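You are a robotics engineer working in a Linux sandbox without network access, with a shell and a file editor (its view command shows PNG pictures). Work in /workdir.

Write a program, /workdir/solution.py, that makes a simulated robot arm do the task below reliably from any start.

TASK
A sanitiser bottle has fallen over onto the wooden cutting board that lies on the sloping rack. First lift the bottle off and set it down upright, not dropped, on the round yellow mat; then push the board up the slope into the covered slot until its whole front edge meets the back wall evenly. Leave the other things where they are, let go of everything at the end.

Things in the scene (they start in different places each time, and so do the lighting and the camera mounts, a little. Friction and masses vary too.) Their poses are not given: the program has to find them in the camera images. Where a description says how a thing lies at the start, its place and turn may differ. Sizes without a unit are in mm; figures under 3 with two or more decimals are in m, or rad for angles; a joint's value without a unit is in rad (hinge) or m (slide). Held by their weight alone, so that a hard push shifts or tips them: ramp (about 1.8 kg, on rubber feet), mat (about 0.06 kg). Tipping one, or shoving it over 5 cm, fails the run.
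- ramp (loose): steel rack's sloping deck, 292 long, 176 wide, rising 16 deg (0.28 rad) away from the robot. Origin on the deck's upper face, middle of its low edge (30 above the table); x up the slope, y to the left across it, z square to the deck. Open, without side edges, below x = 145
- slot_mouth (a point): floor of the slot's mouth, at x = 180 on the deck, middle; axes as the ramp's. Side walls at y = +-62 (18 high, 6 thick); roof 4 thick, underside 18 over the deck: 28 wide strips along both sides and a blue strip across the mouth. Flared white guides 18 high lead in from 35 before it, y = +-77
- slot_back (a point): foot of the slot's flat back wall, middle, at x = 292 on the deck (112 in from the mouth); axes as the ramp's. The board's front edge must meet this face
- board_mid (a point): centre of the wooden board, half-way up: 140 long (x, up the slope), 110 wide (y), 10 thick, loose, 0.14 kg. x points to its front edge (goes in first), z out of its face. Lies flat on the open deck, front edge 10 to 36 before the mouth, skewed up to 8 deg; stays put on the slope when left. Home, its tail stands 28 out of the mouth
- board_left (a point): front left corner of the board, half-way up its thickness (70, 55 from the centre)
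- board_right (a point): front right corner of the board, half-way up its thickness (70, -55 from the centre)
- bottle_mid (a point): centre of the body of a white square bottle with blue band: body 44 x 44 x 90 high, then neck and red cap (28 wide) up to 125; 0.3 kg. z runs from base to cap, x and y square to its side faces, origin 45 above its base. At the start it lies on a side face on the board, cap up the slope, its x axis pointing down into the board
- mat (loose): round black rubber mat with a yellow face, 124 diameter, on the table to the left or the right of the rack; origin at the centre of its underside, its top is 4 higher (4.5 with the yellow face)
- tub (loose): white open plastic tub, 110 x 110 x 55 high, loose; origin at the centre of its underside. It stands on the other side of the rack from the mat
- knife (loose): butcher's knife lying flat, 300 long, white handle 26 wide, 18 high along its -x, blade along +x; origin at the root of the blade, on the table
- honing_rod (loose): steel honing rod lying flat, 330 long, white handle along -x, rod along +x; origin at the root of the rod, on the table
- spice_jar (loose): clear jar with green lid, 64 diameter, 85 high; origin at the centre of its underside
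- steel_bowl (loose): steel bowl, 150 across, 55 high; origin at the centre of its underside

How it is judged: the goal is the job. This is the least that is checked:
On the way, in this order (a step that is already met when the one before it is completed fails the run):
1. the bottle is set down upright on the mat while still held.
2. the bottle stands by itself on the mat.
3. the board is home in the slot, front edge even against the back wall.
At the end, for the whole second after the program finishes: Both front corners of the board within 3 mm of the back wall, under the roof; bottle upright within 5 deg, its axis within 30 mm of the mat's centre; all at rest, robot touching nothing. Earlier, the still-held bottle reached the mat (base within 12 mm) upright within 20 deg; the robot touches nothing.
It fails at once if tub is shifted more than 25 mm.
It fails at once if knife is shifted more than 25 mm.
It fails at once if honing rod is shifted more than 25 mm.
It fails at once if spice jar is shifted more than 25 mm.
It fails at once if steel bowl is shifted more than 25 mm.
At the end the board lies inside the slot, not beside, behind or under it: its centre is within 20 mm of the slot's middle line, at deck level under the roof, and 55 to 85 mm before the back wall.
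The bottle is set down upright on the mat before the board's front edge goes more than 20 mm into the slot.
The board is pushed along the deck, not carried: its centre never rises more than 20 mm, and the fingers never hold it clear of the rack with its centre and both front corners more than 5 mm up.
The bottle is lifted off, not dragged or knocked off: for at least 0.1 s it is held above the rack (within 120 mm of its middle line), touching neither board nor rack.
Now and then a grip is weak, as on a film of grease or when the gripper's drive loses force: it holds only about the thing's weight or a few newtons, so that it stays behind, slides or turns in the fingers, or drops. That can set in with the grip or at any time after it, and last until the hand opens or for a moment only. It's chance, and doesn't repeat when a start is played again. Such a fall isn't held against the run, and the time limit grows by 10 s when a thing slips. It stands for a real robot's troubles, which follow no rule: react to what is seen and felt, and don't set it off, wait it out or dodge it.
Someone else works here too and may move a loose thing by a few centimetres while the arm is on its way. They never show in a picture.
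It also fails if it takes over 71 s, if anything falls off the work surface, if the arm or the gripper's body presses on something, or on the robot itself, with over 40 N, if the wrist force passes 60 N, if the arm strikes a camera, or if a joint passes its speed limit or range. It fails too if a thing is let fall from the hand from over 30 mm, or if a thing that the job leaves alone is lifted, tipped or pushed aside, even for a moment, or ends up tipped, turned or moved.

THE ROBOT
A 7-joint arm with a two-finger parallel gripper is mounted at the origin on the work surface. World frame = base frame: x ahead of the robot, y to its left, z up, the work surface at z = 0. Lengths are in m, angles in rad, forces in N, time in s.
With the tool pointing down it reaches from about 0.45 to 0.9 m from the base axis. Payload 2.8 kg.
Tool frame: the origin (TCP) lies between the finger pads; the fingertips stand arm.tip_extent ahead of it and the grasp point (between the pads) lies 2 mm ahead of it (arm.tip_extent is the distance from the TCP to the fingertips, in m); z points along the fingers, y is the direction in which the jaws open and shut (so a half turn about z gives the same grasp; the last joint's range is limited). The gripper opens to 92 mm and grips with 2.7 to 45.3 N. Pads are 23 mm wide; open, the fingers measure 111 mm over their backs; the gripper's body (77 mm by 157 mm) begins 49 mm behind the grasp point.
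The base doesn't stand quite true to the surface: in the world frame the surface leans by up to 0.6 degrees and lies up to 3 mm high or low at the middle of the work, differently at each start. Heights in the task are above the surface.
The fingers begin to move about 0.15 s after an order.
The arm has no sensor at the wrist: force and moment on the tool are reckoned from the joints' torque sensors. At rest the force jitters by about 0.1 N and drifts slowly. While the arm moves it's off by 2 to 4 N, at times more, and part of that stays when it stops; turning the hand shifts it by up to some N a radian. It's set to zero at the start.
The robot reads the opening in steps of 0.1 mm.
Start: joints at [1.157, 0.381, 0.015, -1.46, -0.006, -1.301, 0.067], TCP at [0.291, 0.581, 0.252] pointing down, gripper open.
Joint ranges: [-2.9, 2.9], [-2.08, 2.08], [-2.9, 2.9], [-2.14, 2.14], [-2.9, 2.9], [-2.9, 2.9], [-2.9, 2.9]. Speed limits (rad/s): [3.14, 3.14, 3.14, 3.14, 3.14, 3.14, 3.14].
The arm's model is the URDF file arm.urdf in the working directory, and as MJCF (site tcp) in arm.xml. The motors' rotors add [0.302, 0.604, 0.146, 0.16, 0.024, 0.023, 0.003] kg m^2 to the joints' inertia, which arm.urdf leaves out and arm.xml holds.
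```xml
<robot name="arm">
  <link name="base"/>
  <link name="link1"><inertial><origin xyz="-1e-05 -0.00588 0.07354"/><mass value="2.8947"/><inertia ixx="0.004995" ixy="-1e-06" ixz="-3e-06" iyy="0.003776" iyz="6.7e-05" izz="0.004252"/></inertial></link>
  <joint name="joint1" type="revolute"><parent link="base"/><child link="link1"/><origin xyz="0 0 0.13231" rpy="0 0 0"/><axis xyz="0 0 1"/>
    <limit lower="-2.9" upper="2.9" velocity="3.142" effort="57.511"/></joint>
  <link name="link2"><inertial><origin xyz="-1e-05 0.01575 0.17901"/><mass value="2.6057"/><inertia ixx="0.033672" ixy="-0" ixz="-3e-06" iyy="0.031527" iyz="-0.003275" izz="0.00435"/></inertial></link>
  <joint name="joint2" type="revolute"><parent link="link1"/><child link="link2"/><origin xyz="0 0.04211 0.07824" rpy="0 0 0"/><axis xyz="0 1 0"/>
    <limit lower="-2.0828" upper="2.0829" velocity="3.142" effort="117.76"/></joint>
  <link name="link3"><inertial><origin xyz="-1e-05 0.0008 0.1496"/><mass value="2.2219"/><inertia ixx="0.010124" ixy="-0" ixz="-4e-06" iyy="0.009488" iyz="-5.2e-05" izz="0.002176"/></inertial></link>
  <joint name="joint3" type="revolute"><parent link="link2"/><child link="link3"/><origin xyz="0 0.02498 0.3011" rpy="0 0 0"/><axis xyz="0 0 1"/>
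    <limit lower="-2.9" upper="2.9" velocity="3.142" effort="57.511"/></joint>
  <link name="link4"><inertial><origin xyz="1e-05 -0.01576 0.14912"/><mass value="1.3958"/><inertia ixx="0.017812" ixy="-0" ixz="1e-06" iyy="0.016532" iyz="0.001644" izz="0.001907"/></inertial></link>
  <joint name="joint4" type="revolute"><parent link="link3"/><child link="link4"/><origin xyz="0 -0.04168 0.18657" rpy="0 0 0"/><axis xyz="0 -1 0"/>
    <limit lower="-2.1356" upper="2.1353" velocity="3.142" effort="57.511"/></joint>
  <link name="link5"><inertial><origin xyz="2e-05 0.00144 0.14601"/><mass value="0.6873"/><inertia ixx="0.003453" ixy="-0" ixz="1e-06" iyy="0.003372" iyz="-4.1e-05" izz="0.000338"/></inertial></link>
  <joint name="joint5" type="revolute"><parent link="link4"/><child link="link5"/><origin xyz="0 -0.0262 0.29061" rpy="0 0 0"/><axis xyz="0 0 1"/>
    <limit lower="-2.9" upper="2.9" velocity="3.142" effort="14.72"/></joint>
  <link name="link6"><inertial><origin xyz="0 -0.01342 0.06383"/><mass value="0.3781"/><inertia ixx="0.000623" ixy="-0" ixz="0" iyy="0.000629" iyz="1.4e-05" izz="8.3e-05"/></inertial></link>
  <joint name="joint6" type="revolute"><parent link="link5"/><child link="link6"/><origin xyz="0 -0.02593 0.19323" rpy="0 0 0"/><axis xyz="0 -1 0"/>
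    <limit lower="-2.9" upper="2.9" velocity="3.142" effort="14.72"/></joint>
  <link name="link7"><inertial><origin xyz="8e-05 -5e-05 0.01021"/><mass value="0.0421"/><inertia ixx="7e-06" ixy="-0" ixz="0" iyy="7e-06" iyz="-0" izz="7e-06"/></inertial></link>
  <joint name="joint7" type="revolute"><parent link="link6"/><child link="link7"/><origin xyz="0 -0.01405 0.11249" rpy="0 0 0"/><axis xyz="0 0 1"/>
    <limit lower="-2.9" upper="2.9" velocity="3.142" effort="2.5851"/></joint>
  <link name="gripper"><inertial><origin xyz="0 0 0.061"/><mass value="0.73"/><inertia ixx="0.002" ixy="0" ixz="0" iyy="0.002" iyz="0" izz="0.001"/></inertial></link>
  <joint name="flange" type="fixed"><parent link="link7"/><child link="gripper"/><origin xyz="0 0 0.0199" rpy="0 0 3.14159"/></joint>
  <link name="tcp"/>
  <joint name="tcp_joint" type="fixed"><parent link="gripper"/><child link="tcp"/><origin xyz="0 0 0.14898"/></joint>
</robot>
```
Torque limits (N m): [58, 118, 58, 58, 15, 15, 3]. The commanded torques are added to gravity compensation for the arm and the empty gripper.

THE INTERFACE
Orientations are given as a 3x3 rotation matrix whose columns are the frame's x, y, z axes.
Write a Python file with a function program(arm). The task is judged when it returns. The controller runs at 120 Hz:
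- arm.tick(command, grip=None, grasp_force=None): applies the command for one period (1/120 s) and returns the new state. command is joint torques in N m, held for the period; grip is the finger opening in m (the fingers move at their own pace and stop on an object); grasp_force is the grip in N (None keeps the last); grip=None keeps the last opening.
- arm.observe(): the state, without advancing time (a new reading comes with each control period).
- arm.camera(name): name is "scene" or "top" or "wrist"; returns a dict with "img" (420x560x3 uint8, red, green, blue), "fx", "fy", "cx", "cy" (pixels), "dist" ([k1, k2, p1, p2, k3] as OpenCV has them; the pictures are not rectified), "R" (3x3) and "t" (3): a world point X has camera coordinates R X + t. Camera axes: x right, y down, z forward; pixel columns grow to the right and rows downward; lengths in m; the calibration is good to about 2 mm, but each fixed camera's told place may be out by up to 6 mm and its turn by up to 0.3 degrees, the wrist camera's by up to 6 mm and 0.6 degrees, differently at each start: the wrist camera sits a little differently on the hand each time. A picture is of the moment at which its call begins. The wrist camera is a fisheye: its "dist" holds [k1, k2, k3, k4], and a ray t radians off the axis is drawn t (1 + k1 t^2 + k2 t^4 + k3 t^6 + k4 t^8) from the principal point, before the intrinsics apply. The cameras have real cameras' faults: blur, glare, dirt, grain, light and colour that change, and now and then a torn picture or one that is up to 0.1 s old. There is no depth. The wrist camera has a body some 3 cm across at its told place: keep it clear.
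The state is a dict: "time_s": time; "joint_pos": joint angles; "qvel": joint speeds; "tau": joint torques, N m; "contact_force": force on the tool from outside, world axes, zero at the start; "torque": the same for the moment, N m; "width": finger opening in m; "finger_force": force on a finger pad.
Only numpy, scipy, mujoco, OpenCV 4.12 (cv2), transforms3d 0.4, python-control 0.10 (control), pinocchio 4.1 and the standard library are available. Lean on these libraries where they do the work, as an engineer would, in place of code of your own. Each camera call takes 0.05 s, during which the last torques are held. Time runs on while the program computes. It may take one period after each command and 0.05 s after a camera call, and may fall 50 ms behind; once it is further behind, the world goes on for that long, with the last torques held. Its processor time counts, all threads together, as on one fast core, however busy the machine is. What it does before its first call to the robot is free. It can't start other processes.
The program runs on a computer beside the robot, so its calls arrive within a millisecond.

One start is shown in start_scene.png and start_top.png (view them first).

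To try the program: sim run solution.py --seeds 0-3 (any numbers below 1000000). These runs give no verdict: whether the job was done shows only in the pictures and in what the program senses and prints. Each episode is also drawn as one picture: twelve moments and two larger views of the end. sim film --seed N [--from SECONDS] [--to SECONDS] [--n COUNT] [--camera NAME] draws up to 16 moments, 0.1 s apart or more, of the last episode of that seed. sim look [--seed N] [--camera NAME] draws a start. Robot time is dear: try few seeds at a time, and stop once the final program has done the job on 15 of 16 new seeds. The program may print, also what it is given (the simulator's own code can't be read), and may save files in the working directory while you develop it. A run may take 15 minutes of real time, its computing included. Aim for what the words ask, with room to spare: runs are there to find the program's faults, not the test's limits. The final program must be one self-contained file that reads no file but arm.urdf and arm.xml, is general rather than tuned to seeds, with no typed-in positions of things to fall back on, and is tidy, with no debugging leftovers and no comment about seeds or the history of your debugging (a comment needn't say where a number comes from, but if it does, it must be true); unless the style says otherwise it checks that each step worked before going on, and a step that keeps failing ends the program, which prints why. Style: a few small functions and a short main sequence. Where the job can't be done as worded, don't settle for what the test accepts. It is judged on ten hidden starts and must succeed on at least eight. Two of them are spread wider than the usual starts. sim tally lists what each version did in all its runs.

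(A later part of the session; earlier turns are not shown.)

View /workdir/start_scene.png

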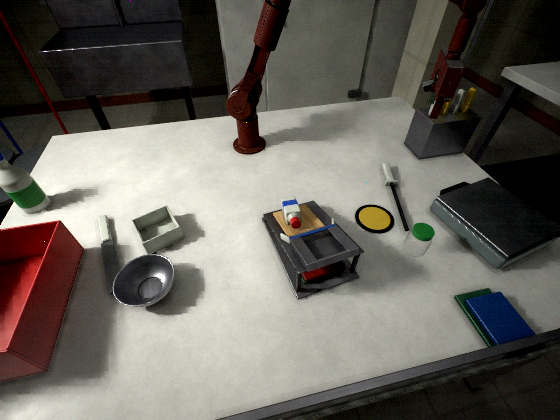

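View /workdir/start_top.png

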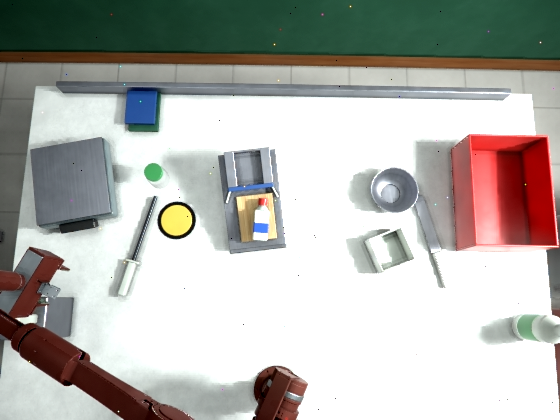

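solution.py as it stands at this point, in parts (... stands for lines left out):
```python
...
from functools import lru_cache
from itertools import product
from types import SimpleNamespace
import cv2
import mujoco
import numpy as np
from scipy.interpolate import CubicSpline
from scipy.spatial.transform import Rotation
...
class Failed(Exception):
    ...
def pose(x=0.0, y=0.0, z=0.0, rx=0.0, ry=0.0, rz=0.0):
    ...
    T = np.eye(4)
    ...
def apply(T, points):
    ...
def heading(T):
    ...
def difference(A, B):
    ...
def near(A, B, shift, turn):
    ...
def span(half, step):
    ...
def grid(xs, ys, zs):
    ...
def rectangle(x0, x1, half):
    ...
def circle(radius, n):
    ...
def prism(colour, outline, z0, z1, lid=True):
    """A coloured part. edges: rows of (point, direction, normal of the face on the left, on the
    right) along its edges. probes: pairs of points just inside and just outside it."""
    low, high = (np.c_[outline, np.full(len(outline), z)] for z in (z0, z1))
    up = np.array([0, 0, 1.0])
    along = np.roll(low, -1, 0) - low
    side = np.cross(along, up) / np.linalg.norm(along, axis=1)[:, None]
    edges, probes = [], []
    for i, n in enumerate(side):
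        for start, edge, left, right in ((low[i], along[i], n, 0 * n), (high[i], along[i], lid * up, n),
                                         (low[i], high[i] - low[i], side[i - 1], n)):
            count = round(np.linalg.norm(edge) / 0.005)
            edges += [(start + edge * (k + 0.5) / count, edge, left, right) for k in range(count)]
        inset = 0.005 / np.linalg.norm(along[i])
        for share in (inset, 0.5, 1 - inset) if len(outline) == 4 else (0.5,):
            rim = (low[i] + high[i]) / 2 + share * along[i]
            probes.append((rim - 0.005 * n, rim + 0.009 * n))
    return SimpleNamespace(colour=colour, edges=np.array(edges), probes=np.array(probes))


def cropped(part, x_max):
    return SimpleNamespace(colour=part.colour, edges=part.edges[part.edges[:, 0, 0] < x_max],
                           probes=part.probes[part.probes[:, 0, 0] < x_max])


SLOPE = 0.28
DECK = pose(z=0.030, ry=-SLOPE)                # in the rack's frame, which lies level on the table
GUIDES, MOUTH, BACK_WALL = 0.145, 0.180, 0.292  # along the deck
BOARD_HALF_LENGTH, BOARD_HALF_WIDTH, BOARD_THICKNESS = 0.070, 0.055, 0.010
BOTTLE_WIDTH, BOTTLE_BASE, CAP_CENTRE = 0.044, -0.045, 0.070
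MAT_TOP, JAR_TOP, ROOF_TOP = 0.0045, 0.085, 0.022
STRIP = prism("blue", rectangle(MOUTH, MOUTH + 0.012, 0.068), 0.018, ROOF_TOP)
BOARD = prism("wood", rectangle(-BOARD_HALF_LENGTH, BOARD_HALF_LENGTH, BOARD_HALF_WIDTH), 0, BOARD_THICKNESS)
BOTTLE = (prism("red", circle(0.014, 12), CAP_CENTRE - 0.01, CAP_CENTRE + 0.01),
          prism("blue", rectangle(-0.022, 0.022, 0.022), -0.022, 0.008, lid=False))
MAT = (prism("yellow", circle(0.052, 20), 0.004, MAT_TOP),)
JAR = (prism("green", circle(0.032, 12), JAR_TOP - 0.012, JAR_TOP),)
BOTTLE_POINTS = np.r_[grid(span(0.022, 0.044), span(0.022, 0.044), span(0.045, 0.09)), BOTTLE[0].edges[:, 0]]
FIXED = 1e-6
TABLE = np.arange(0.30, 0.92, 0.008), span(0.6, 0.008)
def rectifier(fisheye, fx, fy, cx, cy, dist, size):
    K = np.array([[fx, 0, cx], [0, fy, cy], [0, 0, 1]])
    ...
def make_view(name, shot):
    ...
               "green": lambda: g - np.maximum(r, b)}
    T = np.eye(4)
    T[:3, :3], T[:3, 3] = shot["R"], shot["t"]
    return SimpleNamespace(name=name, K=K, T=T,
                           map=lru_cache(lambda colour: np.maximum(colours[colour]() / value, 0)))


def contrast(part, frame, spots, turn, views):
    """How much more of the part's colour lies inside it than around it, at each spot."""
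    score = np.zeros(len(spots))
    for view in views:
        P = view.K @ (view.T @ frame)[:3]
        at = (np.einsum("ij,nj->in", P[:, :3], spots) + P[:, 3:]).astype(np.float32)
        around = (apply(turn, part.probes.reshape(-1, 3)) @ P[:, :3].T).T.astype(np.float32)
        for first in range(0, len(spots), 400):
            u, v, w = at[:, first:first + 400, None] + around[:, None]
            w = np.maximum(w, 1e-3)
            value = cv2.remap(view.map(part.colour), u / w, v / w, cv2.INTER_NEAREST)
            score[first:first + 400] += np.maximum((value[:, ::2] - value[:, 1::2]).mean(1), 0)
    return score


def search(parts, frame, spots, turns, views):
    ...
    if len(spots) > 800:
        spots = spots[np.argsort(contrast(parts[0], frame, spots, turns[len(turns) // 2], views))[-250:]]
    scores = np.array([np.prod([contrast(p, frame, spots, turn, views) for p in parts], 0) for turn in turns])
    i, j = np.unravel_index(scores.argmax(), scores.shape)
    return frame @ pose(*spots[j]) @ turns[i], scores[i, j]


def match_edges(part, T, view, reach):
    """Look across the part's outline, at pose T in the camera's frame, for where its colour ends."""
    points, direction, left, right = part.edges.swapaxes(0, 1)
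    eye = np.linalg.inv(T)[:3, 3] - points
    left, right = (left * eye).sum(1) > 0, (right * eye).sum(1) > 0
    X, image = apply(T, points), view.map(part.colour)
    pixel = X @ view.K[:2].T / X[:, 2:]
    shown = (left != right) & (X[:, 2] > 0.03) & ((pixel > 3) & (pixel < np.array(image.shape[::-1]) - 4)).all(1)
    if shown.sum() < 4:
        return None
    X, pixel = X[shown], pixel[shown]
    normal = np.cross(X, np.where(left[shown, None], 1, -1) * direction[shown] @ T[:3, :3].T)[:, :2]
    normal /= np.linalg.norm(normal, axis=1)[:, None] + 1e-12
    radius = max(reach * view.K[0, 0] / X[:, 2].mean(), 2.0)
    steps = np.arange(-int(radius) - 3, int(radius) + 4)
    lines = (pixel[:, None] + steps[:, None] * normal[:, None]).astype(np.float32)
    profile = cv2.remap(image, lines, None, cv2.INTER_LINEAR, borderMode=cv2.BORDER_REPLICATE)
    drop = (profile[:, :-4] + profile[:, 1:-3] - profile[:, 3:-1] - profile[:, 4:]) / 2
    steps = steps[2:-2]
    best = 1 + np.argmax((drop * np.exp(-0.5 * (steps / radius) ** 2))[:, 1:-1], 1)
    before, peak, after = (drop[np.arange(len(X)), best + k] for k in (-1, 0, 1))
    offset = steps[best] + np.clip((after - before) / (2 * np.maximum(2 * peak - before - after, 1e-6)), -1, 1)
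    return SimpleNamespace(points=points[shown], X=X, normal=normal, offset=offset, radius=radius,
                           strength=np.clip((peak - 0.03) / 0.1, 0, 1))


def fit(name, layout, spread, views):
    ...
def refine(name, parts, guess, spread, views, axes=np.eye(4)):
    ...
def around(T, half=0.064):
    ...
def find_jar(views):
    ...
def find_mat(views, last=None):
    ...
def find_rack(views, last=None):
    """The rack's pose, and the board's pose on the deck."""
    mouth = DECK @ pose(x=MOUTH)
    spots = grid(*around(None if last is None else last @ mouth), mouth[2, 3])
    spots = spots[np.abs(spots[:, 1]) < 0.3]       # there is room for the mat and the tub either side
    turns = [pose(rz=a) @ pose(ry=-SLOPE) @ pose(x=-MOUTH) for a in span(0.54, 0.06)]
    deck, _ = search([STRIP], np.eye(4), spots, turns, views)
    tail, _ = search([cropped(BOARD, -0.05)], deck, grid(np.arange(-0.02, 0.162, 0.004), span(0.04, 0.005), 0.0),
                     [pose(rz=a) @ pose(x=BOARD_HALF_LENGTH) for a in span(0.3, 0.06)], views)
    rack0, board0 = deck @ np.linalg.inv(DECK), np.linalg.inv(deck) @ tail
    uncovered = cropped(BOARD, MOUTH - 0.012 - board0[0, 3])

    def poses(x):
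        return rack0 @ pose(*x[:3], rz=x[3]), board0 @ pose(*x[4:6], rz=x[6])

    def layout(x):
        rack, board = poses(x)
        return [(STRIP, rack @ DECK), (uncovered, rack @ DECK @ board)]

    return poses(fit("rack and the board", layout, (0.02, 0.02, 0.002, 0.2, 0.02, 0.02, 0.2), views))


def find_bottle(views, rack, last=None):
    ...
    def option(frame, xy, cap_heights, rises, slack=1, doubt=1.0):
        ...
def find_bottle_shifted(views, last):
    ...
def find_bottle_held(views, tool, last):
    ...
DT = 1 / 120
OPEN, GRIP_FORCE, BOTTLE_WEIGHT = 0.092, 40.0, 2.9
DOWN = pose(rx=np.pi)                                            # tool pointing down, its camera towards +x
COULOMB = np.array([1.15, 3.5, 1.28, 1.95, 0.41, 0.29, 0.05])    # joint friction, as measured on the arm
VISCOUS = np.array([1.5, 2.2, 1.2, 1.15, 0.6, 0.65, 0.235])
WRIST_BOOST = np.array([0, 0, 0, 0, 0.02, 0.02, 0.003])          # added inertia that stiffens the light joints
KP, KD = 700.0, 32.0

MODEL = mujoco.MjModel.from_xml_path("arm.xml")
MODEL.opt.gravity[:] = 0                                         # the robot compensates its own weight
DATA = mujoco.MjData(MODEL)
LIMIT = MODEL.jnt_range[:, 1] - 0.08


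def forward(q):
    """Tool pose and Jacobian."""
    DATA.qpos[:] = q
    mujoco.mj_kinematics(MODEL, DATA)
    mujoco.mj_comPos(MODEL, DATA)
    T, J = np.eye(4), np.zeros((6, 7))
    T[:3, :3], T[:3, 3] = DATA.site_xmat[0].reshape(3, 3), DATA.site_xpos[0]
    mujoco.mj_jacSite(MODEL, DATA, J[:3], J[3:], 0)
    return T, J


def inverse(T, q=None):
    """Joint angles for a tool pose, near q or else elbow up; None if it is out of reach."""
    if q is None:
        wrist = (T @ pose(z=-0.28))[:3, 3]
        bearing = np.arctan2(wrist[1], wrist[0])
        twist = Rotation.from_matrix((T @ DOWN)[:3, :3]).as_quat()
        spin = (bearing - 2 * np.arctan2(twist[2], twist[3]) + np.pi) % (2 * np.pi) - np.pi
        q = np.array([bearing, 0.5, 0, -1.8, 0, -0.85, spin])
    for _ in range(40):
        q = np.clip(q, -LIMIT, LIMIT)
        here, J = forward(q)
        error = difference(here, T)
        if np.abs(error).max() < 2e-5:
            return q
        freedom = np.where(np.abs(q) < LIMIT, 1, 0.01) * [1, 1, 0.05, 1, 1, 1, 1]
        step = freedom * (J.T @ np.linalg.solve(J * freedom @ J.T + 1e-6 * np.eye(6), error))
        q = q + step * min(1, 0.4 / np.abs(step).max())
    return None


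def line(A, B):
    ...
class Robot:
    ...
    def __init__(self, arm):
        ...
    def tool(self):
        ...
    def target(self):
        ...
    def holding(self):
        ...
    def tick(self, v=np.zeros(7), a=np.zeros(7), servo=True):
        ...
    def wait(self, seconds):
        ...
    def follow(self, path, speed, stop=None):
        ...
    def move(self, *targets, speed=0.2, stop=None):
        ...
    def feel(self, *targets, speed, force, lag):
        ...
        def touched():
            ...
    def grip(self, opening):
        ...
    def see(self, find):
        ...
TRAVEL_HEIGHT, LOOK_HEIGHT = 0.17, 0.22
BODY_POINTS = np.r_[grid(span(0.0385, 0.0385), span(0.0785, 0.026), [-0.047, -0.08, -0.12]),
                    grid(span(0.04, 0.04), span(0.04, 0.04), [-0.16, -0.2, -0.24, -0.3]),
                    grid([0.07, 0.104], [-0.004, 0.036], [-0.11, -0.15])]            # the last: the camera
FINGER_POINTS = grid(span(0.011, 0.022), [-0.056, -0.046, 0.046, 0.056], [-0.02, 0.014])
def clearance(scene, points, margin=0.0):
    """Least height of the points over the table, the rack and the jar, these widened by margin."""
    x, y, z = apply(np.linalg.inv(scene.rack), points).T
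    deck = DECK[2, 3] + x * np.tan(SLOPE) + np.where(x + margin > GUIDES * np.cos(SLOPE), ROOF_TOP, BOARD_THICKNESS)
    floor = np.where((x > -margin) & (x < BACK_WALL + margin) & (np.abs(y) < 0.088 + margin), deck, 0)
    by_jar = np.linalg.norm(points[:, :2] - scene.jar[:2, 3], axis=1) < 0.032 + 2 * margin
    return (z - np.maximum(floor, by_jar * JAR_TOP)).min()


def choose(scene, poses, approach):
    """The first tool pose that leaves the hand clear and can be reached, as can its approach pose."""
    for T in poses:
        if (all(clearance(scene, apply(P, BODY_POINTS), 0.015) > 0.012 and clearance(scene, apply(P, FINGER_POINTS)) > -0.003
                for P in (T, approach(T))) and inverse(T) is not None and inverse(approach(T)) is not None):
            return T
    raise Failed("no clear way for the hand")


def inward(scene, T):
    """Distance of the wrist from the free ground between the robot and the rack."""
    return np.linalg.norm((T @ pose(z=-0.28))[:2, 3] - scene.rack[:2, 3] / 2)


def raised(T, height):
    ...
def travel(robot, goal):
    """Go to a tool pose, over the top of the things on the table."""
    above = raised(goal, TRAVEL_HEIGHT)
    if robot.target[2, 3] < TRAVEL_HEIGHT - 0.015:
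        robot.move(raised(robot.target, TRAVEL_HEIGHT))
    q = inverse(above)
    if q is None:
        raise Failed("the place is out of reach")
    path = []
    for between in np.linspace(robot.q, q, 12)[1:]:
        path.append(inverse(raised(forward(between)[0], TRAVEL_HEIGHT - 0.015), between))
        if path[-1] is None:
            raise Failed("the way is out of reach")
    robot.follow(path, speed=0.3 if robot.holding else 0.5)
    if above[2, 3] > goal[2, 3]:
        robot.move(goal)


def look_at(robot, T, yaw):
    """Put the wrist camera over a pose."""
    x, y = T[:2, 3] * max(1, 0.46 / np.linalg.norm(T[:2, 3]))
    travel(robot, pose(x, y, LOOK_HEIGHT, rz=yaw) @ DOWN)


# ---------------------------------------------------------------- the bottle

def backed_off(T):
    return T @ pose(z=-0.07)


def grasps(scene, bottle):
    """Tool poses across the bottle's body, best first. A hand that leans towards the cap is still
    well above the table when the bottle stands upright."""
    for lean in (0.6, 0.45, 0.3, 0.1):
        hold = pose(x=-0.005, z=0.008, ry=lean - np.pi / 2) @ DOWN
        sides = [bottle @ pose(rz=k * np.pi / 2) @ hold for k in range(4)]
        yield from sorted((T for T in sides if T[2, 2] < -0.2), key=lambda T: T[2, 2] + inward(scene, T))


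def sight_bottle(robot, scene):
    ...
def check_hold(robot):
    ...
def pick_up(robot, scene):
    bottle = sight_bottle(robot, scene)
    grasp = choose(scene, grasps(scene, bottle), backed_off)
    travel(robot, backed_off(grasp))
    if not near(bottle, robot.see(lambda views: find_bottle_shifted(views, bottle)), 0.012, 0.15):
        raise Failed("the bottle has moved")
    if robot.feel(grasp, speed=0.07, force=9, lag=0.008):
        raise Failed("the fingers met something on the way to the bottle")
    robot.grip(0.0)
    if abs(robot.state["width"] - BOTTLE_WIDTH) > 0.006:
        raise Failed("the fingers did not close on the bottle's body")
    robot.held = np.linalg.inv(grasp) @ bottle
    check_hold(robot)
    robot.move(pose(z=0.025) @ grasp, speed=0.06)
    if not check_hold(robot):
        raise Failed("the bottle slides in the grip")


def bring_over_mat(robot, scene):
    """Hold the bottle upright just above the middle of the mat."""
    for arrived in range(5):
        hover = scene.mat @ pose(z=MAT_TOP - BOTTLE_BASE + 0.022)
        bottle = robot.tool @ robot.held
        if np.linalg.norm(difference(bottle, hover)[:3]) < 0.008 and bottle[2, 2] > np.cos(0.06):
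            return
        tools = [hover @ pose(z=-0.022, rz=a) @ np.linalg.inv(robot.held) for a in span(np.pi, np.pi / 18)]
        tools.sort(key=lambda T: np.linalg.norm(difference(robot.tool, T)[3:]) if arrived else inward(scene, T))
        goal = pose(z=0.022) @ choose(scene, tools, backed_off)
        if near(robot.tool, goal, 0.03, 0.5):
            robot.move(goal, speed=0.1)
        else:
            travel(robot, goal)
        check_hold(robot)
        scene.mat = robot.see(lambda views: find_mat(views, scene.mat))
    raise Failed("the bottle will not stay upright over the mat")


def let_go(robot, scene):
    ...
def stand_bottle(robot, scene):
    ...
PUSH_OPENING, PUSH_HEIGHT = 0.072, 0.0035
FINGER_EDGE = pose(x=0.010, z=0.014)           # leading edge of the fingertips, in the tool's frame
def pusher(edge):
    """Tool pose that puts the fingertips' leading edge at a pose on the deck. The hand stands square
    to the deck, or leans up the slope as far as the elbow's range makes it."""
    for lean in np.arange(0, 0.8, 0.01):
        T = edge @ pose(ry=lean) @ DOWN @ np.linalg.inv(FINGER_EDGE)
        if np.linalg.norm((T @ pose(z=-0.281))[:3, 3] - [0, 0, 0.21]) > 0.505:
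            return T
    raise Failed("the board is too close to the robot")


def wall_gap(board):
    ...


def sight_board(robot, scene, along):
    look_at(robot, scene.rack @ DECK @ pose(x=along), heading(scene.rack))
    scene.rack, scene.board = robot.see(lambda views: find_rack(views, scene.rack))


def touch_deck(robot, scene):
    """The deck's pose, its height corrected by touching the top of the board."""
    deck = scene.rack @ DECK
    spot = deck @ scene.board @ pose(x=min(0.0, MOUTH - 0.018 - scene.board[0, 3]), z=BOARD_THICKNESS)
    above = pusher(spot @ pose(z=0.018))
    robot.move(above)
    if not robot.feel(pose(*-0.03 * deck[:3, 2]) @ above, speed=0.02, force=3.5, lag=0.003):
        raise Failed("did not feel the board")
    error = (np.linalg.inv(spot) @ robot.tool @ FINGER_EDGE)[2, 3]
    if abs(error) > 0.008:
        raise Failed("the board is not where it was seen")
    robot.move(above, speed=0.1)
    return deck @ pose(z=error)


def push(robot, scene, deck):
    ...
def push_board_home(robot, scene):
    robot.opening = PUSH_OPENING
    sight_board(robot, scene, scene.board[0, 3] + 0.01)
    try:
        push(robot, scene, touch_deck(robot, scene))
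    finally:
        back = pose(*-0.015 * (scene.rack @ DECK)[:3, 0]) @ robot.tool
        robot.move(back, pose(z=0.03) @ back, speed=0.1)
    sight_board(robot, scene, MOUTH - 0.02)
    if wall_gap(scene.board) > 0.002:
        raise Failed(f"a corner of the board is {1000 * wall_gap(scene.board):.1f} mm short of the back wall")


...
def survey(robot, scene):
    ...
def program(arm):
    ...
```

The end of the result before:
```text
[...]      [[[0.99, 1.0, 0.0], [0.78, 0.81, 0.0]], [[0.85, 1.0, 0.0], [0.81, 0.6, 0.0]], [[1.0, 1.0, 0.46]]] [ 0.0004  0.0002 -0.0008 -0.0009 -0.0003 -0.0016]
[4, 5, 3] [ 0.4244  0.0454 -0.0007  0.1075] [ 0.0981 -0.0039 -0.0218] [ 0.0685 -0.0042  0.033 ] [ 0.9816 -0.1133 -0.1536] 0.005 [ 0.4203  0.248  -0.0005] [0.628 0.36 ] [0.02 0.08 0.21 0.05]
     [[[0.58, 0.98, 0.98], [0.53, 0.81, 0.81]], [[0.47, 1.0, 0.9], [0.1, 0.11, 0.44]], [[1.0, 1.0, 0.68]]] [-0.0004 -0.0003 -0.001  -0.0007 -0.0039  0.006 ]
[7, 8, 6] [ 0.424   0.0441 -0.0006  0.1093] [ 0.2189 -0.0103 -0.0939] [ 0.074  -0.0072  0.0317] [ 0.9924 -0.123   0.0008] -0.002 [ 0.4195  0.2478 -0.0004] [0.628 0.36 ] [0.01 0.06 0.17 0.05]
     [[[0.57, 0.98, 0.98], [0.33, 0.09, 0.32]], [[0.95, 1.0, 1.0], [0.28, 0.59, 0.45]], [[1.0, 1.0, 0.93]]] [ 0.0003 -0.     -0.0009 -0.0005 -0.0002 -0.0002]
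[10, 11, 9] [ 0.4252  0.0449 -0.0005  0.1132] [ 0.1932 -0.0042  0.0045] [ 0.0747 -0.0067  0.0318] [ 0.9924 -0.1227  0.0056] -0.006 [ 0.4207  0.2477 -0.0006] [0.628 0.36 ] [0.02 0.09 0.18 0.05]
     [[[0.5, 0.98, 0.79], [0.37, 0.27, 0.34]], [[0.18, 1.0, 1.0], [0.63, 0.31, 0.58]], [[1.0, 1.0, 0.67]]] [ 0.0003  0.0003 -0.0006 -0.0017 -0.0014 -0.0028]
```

```bash
cd /workdir; python - <<'E'
s=open('solution.py').read()
s=s.replace('''        inset = 0.005 / np.linalg.norm(along[i])
        for share in (inset, 0.5, 1 - inset) if len(outline) == 4 else (0.5,):
''','''        length = np.linalg.norm(along[i])
        count = max(3, round(length / 0.02))
        for share in np.linspace(0.005, length - 0.005, count) / length if len(outline) == 4 else [0.5]:
''')
s=s.replace('''def cropped(part, x_max):
    return SimpleNamespace(colour=part.colour, edges=part.edges[part.edges[:, 0, 0] < x_max],
                           probes=part.probes[part.probes[:, 0, 0] < x_max])


''','')
a=s.index('def contrast(');b=s.index('def match_edges')
s=s[:a]+'''def contrast(part, frame, spots, turn, views, hidden_from=np.inf):
    """How much more of the part's colour lies inside it than around it, at each spot.
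    Probes beyond x = hidden_from in the frame do not count."""
    score, probes = np.zeros(len(spots)), apply(turn, part.probes.reshape(-1, 3))
    for view in views:
        P = view.K @ (view.T @ frame)[:3]
        offsets = (P[:, :3] @ probes.T).astype(np.float32)
        for first in range(0, len(spots), 400):
            some = spots[first:first + 400]
            u, v, w = (P[:, :3] @ some.T + P[:, 3:]).astype(np.float32)[..., None] + offsets[:, None]
            w = np.maximum(w, 1e-3)
            value = cv2.remap(view.map(part.colour), u / w, v / w, cv2.INTER_NEAREST)
            shown = some[:, :1] + probes[1::2, 0] < hidden_from
            score[first:first + 400] += np.maximum(((value[:, ::2] - value[:, 1::2]) * shown).mean(1), 0)
    return score


def search(parts, frame, spots, turns, views, hidden_from=np.inf):
    """The pose frame @ spot @ turn that shows the parts best, and its score. Many spots are first
    thinned out by the first part alone."""
    if len(spots) > 800:
        spots = spots[np.argsort(contrast(parts[0], frame, spots, turns[len(turns) // 2], views))[-200:]]
    scores = np.array([np.prod([contrast(part, frame, spots, turn, views, hidden_from) for part in parts], 0)
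                       for turn in turns])
    i, j = np.unravel_index(scores.argmax(), scores.shape)
    return frame @ pose(*spots[j]) @ turns[i], scores[i, j]


'''+s[b:]
a=s.index('    tail, _ = search');b=s.index('    def poses(x)')
s=s[:a]+'''    covered = MOUTH - 0.01
    board, _ = search([BOARD], deck, grid(np.arange(0.05, 0.23, 0.004), span(0.04, 0.005), 0.0),
                      [pose(rz=a) for a in span(0.3, 0.06)], views, covered)
    rack0, board0 = deck @ np.linalg.inv(DECK), np.linalg.inv(deck) @ board
    uncovered = SimpleNamespace(colour=BOARD.colour, edges=BOARD.edges[apply(board0, BOARD.edges[:, 0])[:, 0] < covered])

'''+s[b:]
open('solution.py','w').write(s)
E
python dev/t1.py | grep -v '^   '
cat > dev/wrap.py <<'E'
import sys,pickle,traceback,numpy as np,time
SRC=open('/workdir/solution.py').read()
exec(compile(SRC,'solution','exec'),globals())
_program=program
np.set_printoptions(precision=4,suppress=True,linewidth=170)
def program(arm):
    log=[];shots=[];ev=[];R=[None]
    class A:
        tip_extent=arm.tip_extent
        def observe(s): return arm.observe()
        def tick(s,u,g=None,f=None):
            if 'HOOK' in globals(): u,g,f=HOOK(R[0],u,g,f)
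            st=arm.tick(u,g,f); r=R[0]
            log.append(np.r_[st['time_s'],r.q,st['joint_pos'],st['qvel'],u,st['contact_force'],st['width'],st['finger_force']]); return st
        def camera(s,n):
            st=arm.observe();c=arm.camera(n);shots.append(dict(c,name=n,time=st['time_s'],q=st['joint_pos']));return c
    G=globals();oi=Robot.__init__
    def init(s,a): oi(s,a);R[0]=s
    Robot.__init__=init
    def fmt(r):
        if isinstance(r,tuple): return ' | '.join(map(fmt,r))
        if isinstance(r,np.ndarray) and r.shape==(4,4): return str(r[:3,3])+' z'+str(r[:3,2].round(3))+' h%.3f'%heading(r)
        return str(r)
    def wrap(o,n):
        f=getattr(o,n) if not isinstance(o,dict) else o[n]
        def w(*a,**k):
            t=arm.observe()['time_s'];i=len(shots)
            try: r=f(*a,**k)
            except Failed as e: ev.append('%.2f %s FAIL %s shot%d'%(t,n,e,i));raise
            ev.append('%.2f-%.2f %s %s %s shot%d'%(t,arm.observe()['time_s'],n,fmt(r),fit.debug[2].round(2).tolist() if n.startswith('find') and hasattr(fit,'debug') else 'w=%.4f'%R[0].state['width'],i));return r
        if isinstance(o,dict): o[n]=w
        else: setattr(o,n,w)
    for n in [k for k in G if k.startswith('find_')]+['choose','touch_deck','wall_gap','let_go']: wrap(G,n)
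    wrap(Robot,'feel');wrap(Robot,'grip')
    try: _program(A())
    except Exception: traceback.print_exc(file=sys.stdout)
    finally:
        tag='%05d'%(abs(shots[0]['t'][2]*1e7)%1e5)
        print('tag',tag);open('/workdir/data/r_%s.txt'%tag,'w').write('\n'.join(ev)+'\n')
        pickle.dump(dict(log=np.array(log),shots=shots),open('/workdir/data/r_%s.pkl'%tag,'wb'))
E
cat > dev/kin.py <<'E'
import sys;sys.path.insert(0,'/workdir')
from solution import *
import solution as S,time
np.set_printoptions(precision=3,suppress=True,linewidth=170)
class Fake(Robot):
    def __init__(s):
        s.home=s.q=np.array([1.157,0.381,0.015,-1.46,-0.006,-1.301,0.067]);s.held=None;s.force=np.zeros(3);s.state={'joint_pos':s.q,'width':.044};s.n=0;s.vmax=0;s.clear=1;s.amax=0;s.jm=0
    def tick(s,v=np.zeros(7),a=np.zeros(7),servo=True):
        s.state['joint_pos']=s.q;s.n+=1;s.vmax=max(s.vmax,np.abs(v).max());s.amax=max(s.amax,np.abs(a).max());s.jm=max(s.jm,(np.abs(s.q)-LIMIT).max())
        if s.n%4==0:s.clear=min(s.clear,clearance(s.scene,apply(s.tool,BODY_POINTS)))
rng=np.random.default_rng(0);bad=0
for k in range(60):
    sc=SimpleNamespace(rack=pose(rng.uniform(.39,.52),rng.uniform(-.1,.1),rz=rng.uniform(-.3,.3)),jar=pose(.64,.36))
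    side=rng.choice([-1,1]);sc.mat=pose(rng.uniform(.36,.62),sc.rack[1,3]+side*rng.uniform(.2,.38))
    if np.linalg.norm((sc.mat-sc.jar)[:2,3])<.11: continue
    sc.board=pose(rng.uniform(.074,.1),rng.uniform(-.01,.01),rz=rng.uniform(-.14,.14))
    b=sc.rack@DECK@sc.board@pose(-.02,0,.032,rz=rng.uniform(-.2,.2))@pose(ry=np.pi/2)
    r=Fake();r.scene=sc;st='look'
    try:
        look_at(r,b,0);st='grasp';g=choose(sc,grasps(sc,b),backed_off);travel(r,backed_off(g));r.move(g);r.held=np.linalg.inv(g)@b;r.move(pose(z=.025)@g)
        st='place';hover=sc.mat@pose(z=.0495)
        tools=sorted([hover@pose(rz=a)@np.linalg.inv(r.held) for a in span(np.pi,np.pi/18)],key=lambda T:inward(sc,T))
        T=choose(sc,tools,backed_off);travel(r,pose(z=.022)@T);r.move(T);qp=r.q;r.move(backed_off(T));r.held=None
        st='push';deck=sc.rack@DECK;look_at(r,deck@pose(x=.1),heading(sc.rack));r.move(pusher(deck@sc.board@pose(z=.028)));push(r,sc,deck);look_at(r,deck@pose(x=.16),heading(sc.rack))
        if k<14 or r.clear<.012 or r.vmax>1.8 or r.amax>12:print(k,sc.mat[:2,3],'lean %.2f'%np.arcsin((np.linalg.inv(g)@b)[2,2]),T[:2,2],qp,'t %.1f v %.2f a %.1f clear %.3f jm %.3f'%(r.n*DT,r.vmax,r.amax,r.clear,r.jm))
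    except Failed as e: print(k,'FAIL',st,e,sc.rack[:2,3],sc.mat[:2,3])
E
python dev/kin.py
```

```text
[0, 1, 2] [ 0.4527 -0.0111 -0.0012  0.1808] [ 0.0821 -0.0009 -0.0249] [ 0.0618 -0.0078  0.0316] [ 1.     -0.0032 -0.0026] -0.005 [ 0.5166 -0.2458 -0.0009] [0.628 0.36 ] [0.07 0.09 0.22 0.15]
[4, 5, 3] [ 0.4507 -0.0112 -0.0009  0.1833] [ 0.0809 -0.0001 -0.0272] [ 0.0635 -0.0071  0.0317] [ 0.9999 -0.0107  0.0007] 0.003 [ 0.5155 -0.2459 -0.0013] [0.628 0.36 ] [0.23 0.08 0.16 0.06]
[7, 8, 6] [ 0.4495 -0.0113 -0.0008  0.1767] [ 0.0815 -0.0017 -0.0204] [ 0.0629 -0.0091  0.0317] [ 1.     -0.0033  0.0016] -0.003 [ 0.5151 -0.2474 -0.0004] [0.628 0.36 ] [0.02 0.08 0.18 0.08]
[10, 11, 9] [ 0.4507 -0.0107 -0.0008  0.1826] [ 0.0809 -0.0006 -0.0242] [ 0.0634 -0.0075  0.0318] [ 1.     -0.0065  0.0003] -0.0 [ 0.5153 -0.2459 -0.0013] [0.628 0.36 ] [0.02 0.09 0.17 0.07]
[0, 1, 2] [ 0.4672 -0.0159  0.0008  0.1098] [0.0849 0.0052 0.1076] [ 0.0732 -0.0051  0.0321] [ 0.998  -0.0629  0.005 ] 0.001 [0.4526 0.3017 0.0006] [0.644 0.36 ] [0.03 0.09 0.25 0.07]
[4, 5, 3] [ 0.4657 -0.0193  0.0001  0.1135] [0.0912 0.0057 0.1118] [ 0.0751 -0.0041  0.032 ] [ 0.9977 -0.0667  0.0084] 0.001 [0.452  0.3003 0.0005] [0.644 0.36 ] [0.02 0.1  0.18 0.06]
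[7, 8, 6] [ 0.4688 -0.0188 -0.0001  0.1187] [0.0895 0.0063 0.1026] [ 0.0724 -0.0034  0.0321] [ 0.9972 -0.074   0.0051] 0.001 [0.4511 0.3021 0.0005] [0.644 0.36 ] [0.03 0.1  0.25 0.07]
[10, 11, 9] [ 0.4657 -0.0191  0.0007  0.1148] [0.0873 0.0054 0.1062] [ 0.0749 -0.0058  0.032 ] [ 0.9979 -0.0645  0.0064] -0.001 [0.4524 0.2999 0.0005] [0.644 0.36 ] [0.02 0.1  0.22 0.07]
[0, 1, 2] [ 0.4274  0.0415 -0.0008  0.1153] [ 0.096  -0.0036 -0.0268] [ 0.0735 -0.0064  0.0318] [ 0.9933 -0.1156  0.0004] -0.004 [ 0.4192  0.2466 -0.0008] [0.628 0.36 ] [0.02 0.07 0.17 0.06]
[4, 5, 3] [ 0.4244  0.0447 -0.0007  0.1098] [ 0.0959 -0.0036 -0.0229] [ 0.0686 -0.0036  0.033 ] [ 0.9814 -0.1154 -0.1537] 0.005 [ 0.4203  0.248  -0.0005] [0.628 0.36 ] [0.02 0.08 0.17 0.06]
[7, 8, 6] [ 0.4232  0.0438 -0.001   0.1096] [ 0.0947 -0.0032 -0.0224] [ 0.0749 -0.0069  0.0317] [ 0.9923 -0.1237  0.0008] -0.002 [ 0.4195  0.2478 -0.0004] [0.628 0.36 ] [0.02 0.09 0.21 0.07]
[10, 11, 9] [ 0.425   0.0441 -0.0004  0.1156] [ 0.082  -0.003  -0.0219] [ 0.075  -0.0062  0.0318] [ 0.9921 -0.125   0.0058] -0.006 [ 0.4207  0.2477 -0.0006] [0.628 0.36 ] [0.02 0.09 0.17 0.08]
0 FAIL push the way is out of reach [ 0.473 -0.046] [ 0.571 -0.41 ]
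1 [ 0.369 -0.431] lean -0.60 [-0.413 -0.715] [-0.364  0.585 -0.044 -2.042 -1.133 -1.095  2.555] t 25.8 v 1.40 a 5.2 clear 0.045 jm 0.000
2 [ 0.528 -0.405] lean -0.60 [-0.    -0.825] [-0.251  0.608 -0.057 -2.004 -1.455 -0.887  2.481] t 24.8 v 1.40 a 5.2 clear 0.027 jm 0.000
3 [0.395 0.368] lean -0.60 [-0.282  0.776] [ 0.295  0.524  0.039 -1.998  1.163 -1.09  -2.426] t 24.8 v 1.40 a 5.2 clear 0.042 jm 0.001
4 [ 0.515 -0.289] lean -0.60 [-0.143 -0.813] [-0.032  0.612 -0.044 -1.988 -1.133 -1.097  2.524] t 25.1 v 1.40 a 5.2 clear 0.045 jm 0.000
5 [ 0.422 -0.291] lean -0.60 [-0.413 -0.715] [-0.082  0.597 -0.035 -2.007 -0.908 -1.236  2.613] t 24.9 v 1.40 a 5.2 clear 0.025 jm 0.000
6 FAIL push the way is out of reach [ 0.494 -0.054] [0.412 0.162]
7 [ 0.524 -0.394] lean -0.60 [-0.    -0.825] [-0.234  0.598 -0.057 -2.023 -1.448 -0.896  2.494] t 24.7 v 1.41 a 5.2 clear 0.045 jm 0.001
8 [ 0.557 -0.191] lean -0.60 [-0.    -0.825] [ 0.151  0.612 -0.044 -1.987 -1.126 -1.102  2.525] t 24.6 v 1.40 a 5.2 clear 0.043 jm 0.000
9 FAIL push the way is out of reach [0.482 0.086] [ 0.55  -0.281]
10 [ 0.574 -0.357] lean -0.60 [-0.    -0.825] [-0.146  0.648 -0.053 -1.922 -1.335 -0.952  2.438] t 25.7 v 1.40 a 5.2 clear 0.045 jm 0.000
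11 [0.371 0.32 ] lean -0.60 [-0.413  0.715] [ 0.245  0.53   0.035 -1.992  1.005 -1.21  -2.491] t 24.7 v 1.40 a 5.2 clear 0.040 jm 0.000
12 [ 0.579 -0.209] lean -0.60 [ 0.143 -0.813] [ 0.108  0.587 -0.051 -2.043 -1.316 -0.981  2.518] t 25.1 v 1.40 a 5.2 clear 0.033 jm 0.000
13 [ 0.419 -0.274] lean -0.60 [-0.413 -0.715] [-0.05   0.59  -0.035 -2.021 -0.886 -1.246  2.629] t 25.6 v 1.40 a 5.2 clear 0.030 jm 0.000
25 FAIL push the way is out of reach [0.454 0.098] [ 0.61  -0.246]
40 FAIL push the way is out of reach [ 0.395 -0.061] [ 0.582 -0.409]
50 FAIL push the way is out of reach [0.491 0.064] [ 0.432 -0.201]
56 FAIL place no clear way for the hand [ 0.483 -0.003] [0.576 0.244]
```

```bash
cd /workdir; python - <<'E'
s=open('solution.py').read()
a=s.index('def inverse(');b=s.index('def line(')
s=s[:a]+'''def inverse(T, q):
    """Joint angles near q for a tool pose, or None."""
    for _ in range(30):
        q = np.clip(q, -LIMIT, LIMIT)
        here, J = forward(q)
        error = difference(here, T)
        if np.abs(error).max() < 2e-5:
            return q
        freedom = np.where(np.abs(q) < LIMIT, 1, 0.01) * [1, 1, 0.05, 1, 1, 1, 1]
        step = freedom * (J.T @ np.linalg.solve(J * freedom @ J.T + 1e-6 * np.eye(6), error))
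        q = q + step * min(1, 0.4 / np.abs(step).max())
    return None


def posture(T):
    """Elbow-up joint angles for a tool pose, away from the limits and a straight wrist, or None."""
    if reach(T) < MIN_REACH:
        return None
    wrist = T @ WRIST
    bearing = np.arctan2(wrist[1, 3], wrist[0, 3])
    twist = Rotation.from_matrix((T @ DOWN)[:3, :3]).as_quat()
    spin = (bearing - 2 * np.arctan2(twist[2], twist[3]) + np.pi) % (2 * np.pi) - np.pi
    for bend in (-0.85, 0.4):
        q = inverse(T, np.array([bearing, 0.5, 0, -1.8, 0, bend, spin]))
        if q is not None and (np.abs(q) < LIMIT - 0.01).all() and abs(q[5]) > 0.2:
            return q
    return None


def reach(T):
    """Distance from the shoulder to the wrist."""
    return np.linalg.norm((T @ WRIST)[:3, 3] - SHOULDER)


'''+s[b:]
s=s.replace("LIMIT = MODEL.jnt_range[:, 1] - 0.08","LIMIT = MODEL.jnt_range[:, 1] - 0.05\nSHOULDER, WRIST = np.array([0, 0, 0.21]), pose(z=-0.281)\nMIN_REACH = 0.51                                                 # closer in, the elbow nears its limit")
s=s.replace("inverse(T) is not None and inverse(approach(T)) is not None","posture(T) is not None and posture(approach(T)) is not None").replace("q = inverse(above)","q = posture(above)")
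s=s.replace("np.linalg.norm((T @ pose(z=-0.281))[:3, 3] - [0, 0, 0.21]) > 0.505","reach(T) > MIN_REACH").replace("(T @ pose(z=-0.28))[:2, 3]","(T @ WRIST)[:2, 3]")
a=s.index('def choose(');b=s.index('def inward')
s=s[:a]+'''def choose(scene, poses):
    """The first tool pose that leaves the hand clear and can be reached, also when backed off."""
    def fine(T):
        return (clearance(scene, apply(T, BODY_POINTS), 0.015) > 0.012
                and clearance(scene, apply(T, FINGER_POINTS)) > -0.003 and posture(T) is not None)

    for T in poses:
        if fine(T) and fine(backed_off(T)) and fine(raised(backed_off(T), TRAVEL_HEIGHT)):
            return T
    raise Failed("no clear way for the hand")


def backed_off(T):
    return T @ pose(z=-0.07)


'''+s[b:]
s=s.replace('''def backed_off(T):
    return T @ pose(z=-0.07)


def grasps''','def grasps').replace(", backed_off)",")")
open('solution.py','w').write(s)
E
sed -i 's/,backed_off)/)/g; s/k<14/k<0/; s/range(60)/range(150)/' dev/kin.py; python dev/kin.py
```

```text
4 FAIL place the way is out of reach [ 0.511 -0.028] [ 0.515 -0.289]
8 FAIL place the way is out of reach [0.471 0.099] [ 0.557 -0.191]
20 FAIL place the way is out of reach [0.415 0.005] [ 0.615 -0.298]
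21 FAIL place the way is out of reach [ 0.432 -0.062] [ 0.411 -0.366]
25 FAIL place the way is out of reach [0.454 0.098] [ 0.61  -0.246]
29 FAIL place the way is out of reach [ 0.5   -0.015] [ 0.613 -0.306]
43 FAIL place the way is out of reach [0.466 0.092] [ 0.615 -0.212]
44 FAIL place the way is out of reach [ 0.472 -0.029] [0.562 0.202]
50 FAIL place the way is out of reach [0.491 0.064] [ 0.432 -0.201]
56 FAIL place no clear way for the hand [ 0.483 -0.003] [0.576 0.244]
60 FAIL place the way is out of reach [ 0.459 -0.067] [ 0.457 -0.352]
84 FAIL place the way is out of reach [ 0.512 -0.03 ] [ 0.614 -0.295]
90 FAIL place the way is out of reach [ 0.449 -0.091] [ 0.556 -0.38 ]
96 FAIL place the way is out of reach [0.512 0.01 ] [ 0.559 -0.327]
117 FAIL place the way is out of reach [0.427 0.054] [ 0.394 -0.193]
138 FAIL place the way is out of reach [ 0.467 -0.079] [ 0.499 -0.4  ]
```

```bash
cd /workdir; sed -i "s/sc.mat\[:2,3\])$/sc.mat[:2,3],[f.name for f in __import__('traceback').extract_tb(e.__traceback__)],r.q,posture(T),posture(raised(T,.17)),heading(sc.rack))/" dev/kin.py; python dev/kin.py
```

```text
4 FAIL place the way is out of reach [ 0.511 -0.028] [ 0.515 -0.289] ['<module>', 'travel', 'move'] [-0.027  0.363 -0.05  -2.058 -1.178 -1.076  2.298] [ 0.058  0.592 -0.222 -1.915  1.971  0.938 -0.811] [-0.027  0.363 -0.05  -2.058 -1.178 -1.076  2.298] 0.04291789843785654
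8 FAIL place the way is out of reach [0.471 0.099] [ 0.557 -0.191] ['<module>', 'travel', 'move'] [ 0.157  0.364 -0.049 -2.057 -1.172 -1.082  2.3  ] [ 0.243  0.593 -0.224 -1.914  1.978  0.943 -0.81 ] [ 0.157  0.364 -0.049 -2.057 -1.172 -1.082  2.3  ] 0.2693662049626592
20 FAIL place the way is out of reach [0.415 0.005] [ 0.615 -0.298] ['<module>', 'move'] [-0.09   0.59  -0.064 -2.04  -1.642 -0.788  2.511] [-0.071  0.593 -0.086 -2.037 -1.636 -0.777  2.512] [-0.075  0.4   -0.062 -2.008 -1.423 -0.812  2.203] 0.014060836436951938
21 FAIL place the way is out of reach [ 0.432 -0.062] [ 0.411 -0.366] ['<module>', 'travel', 'move'] [-0.207  0.355 -0.045 -2.067 -1.071 -1.182  2.351] [ 0.568  1.218 -1.097 -1.921  0.073 -0.596  1.686] [-0.207  0.355 -0.045 -2.067 -1.071 -1.182  2.351] 0.10351598035012154
25 FAIL place the way is out of reach [0.454 0.098] [ 0.61  -0.246] ['<module>', 'move'] [ 0.008  0.577 -0.06  -2.064 -1.562 -0.839  2.521] [ 0.025  0.581 -0.08  -2.062 -1.556 -0.83   2.521] [ 0.022  0.384 -0.058 -2.031 -1.366 -0.878  2.225] -0.19023400519456876
29 FAIL place the way is out of reach [ 0.5   -0.015] [ 0.613 -0.306] ['<module>', 'move'] [-0.106  0.589 -0.065 -2.042 -1.658 -0.779  2.514] [-0.087  0.593 -0.087 -2.039 -1.653 -0.769  2.516] [-0.091  0.399 -0.062 -2.01  -1.435 -0.801  2.202] 0.2878132251057939
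43 FAIL place the way is out of reach [0.466 0.092] [ 0.615 -0.212] ['<module>', 'move'] [ 0.076  0.582 -0.058 -2.054 -1.496 -0.874  2.513] [ 0.092  0.585 -0.076 -2.052 -1.49  -0.866  2.512] [ 0.088  0.391 -0.056 -2.02  -1.319 -0.925  2.231] 0.12990794073948425
44 FAIL place the way is out of reach [ 0.472 -0.029] [0.562 0.202] ['<module>', 'move'] [ 0.815  0.523 -0.051 -2.085 -1.298 -0.993  2.495] [ 0.907  0.595 -0.219 -1.908  1.958  0.928 -0.818] [ 0.823  0.367 -0.05  -2.052 -1.191 -1.062  2.29 ] 0.0169694640341958
50 FAIL place the way is out of reach [0.491 0.064] [ 0.432 -0.201] ['<module>', 'travel', 'move'] [ 0.127  0.356 -0.036 -2.055 -0.852 -1.378  2.474] [ 0.8    0.992 -0.895 -1.951 -0.212 -0.891  2.118] [ 0.127  0.356 -0.036 -2.055 -0.852 -1.378  2.474] -0.06099866934105876
56 FAIL place no clear way for the hand [ 0.483 -0.003] [0.576 0.244] ['<module>', 'choose'] [ 0.116  0.466 -0.001 -1.702 -0.052 -1.29  -0.149] [-0.056  0.549  0.033 -1.967  0.789 -1.356 -2.597] [-0.051  0.352  0.027 -1.934  0.775 -1.521 -2.437] 0.29970081135421606
60 FAIL place the way is out of reach [ 0.459 -0.067] [ 0.457 -0.352] ['<module>', 'travel', 'move'] [-0.158  0.355 -0.048 -2.069 -1.153 -1.102  2.314] [-0.075  0.586 -0.224 -1.927  1.995  0.96  -0.798] [-0.158  0.355 -0.048 -2.069 -1.153 -1.102  2.314] 0.18430075805609392
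84 FAIL place the way is out of reach [ 0.512 -0.03 ] [ 0.614 -0.295] ['<module>', 'move'] [-0.086  0.587 -0.064 -2.045 -1.64  -0.79   2.514] [-0.067  0.591 -0.085 -2.042 -1.635 -0.78   2.515] [-0.071  0.397 -0.062 -2.012 -1.422 -0.815  2.205] -0.0413202862772416
90 FAIL place the way is out of reach [ 0.449 -0.091] [ 0.556 -0.38 ] ['<module>', 'move'] [-0.227  0.584 -0.062 -2.051 -1.612 -0.808  2.516] [-0.209  0.588 -0.083 -2.049 -1.606 -0.797  2.516] [-0.212  0.393 -0.06  -2.019 -1.402 -0.838  2.212] 0.1857117882419521
96 FAIL place the way is out of reach [0.512 0.01 ] [ 0.559 -0.327] ['<module>', 'move'] [-0.125  0.572 -0.059 -2.074 -1.529 -0.86   2.526] [-0.115  0.574 -0.071 -2.072 -1.525 -0.854  2.526] [-0.112  0.378 -0.057 -2.04  -1.341 -0.906  2.235] 0.2529708113174274
117 FAIL place the way is out of reach [0.427 0.054] [ 0.394 -0.193] ['<module>', 'move'] [ 0.108  0.511 -0.031 -2.084 -0.764 -1.321  2.676] [ 0.621  0.793 -0.652 -1.988 -0.406 -1.075  2.397] [ 0.11   0.353 -0.032 -2.052 -0.744 -1.462  2.546] -0.28944121411361706
138 FAIL place the way is out of reach [ 0.467 -0.079] [ 0.499 -0.4  ] ['<module>', 'move'] [-0.26   0.571 -0.057 -2.076 -1.493 -0.88   2.527] [-0.25   0.573 -0.069 -2.074 -1.49  -0.875  2.526] [-0.247  0.377 -0.056 -2.041 -1.316 -0.932  2.243] 0.055321375079993684
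```

```bash
cd /workdir; python - <<'E'
s=open('solution.py').read()
a=s.index('def posture(');b=s.index('def reach(')
s=s[:a]+'''def posture(T):
    """Comfortable elbow-up joint angles for a tool pose, or None."""
    if reach(T) < MIN_REACH - 0.02:
        return None
    wrist = T @ WRIST
    bearing = np.arctan2(wrist[1, 3], wrist[0, 3])
    twist = Rotation.from_matrix((T @ DOWN)[:3, :3]).as_quat()
    spin = (bearing - 2 * np.arctan2(twist[2], twist[3]) + np.pi) % (2 * np.pi) - np.pi
    solutions = (inverse(T, np.array([bearing, 0.5, 0, -1.8, 0, bend, spin])) for bend in (-0.85, 0.4))
    return next(filter(comfortable, solutions), None)


def comfortable(q):
    """Away from the joint limits and from a straight wrist, with the elbow not swung far out."""
    return q is not None and (np.abs(q) < LIMIT - 0.04).all() and abs(q[5]) > 0.2 and abs(q[2]) < 0.5


'''+s[b:]
a=s.index('def choose(');b=s.index('def inward')
s=s[:a]+'''def choose(scene, poses):
    """The first tool pose that leaves the hand clear and can be reached from above."""
    for T in poses:
        both = T, backed_off(T)
        if any(clearance(scene, apply(P, BODY_POINTS), 0.015) < 0.012
               or clearance(scene, apply(P, FINGER_POINTS)) < -0.003 for P in both):
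            continue
        entries = (posture(raised(P, TRAVEL_HEIGHT)) for P in both)
        if all(q is not None and all(comfortable(inverse(P, q)) for P in both) for q in entries):
            return T
    raise Failed("no clear way for the hand")


def backed_off(T):
    return pose(z=0.04) @ T @ pose(z=-0.035)


'''+s[b:]
s=s.replace("0.032 + 2 * margin","0.04 + margin")
open('solution.py','w').write(s)
E
python dev/kin.py; sim run dev/wrap.py --seeds 2
```

```text
seed 2: ran (31.07 s, 2.16 s of it while the program computed)
  peaks (forces smoothed over 0.04 s; joint_speed as a share of its limit): {'wrist_N': 4.48, 'joint_speed': 0.46}; upsets: ['mat was moved 19 mm at 10.3 s']
  printed:
    stand_bottle: cannot see the bottle in the hand
    stand_bottle: no clear way for the hand
    stand_bottle: cannot see the bottle
    stand_bottle: cannot see the bottle
    Stopping: stand_bottle keeps failing.
    tag 27667
seed 2 drawn, picture: /workdir/pics/film_6_2.png
1 run
```

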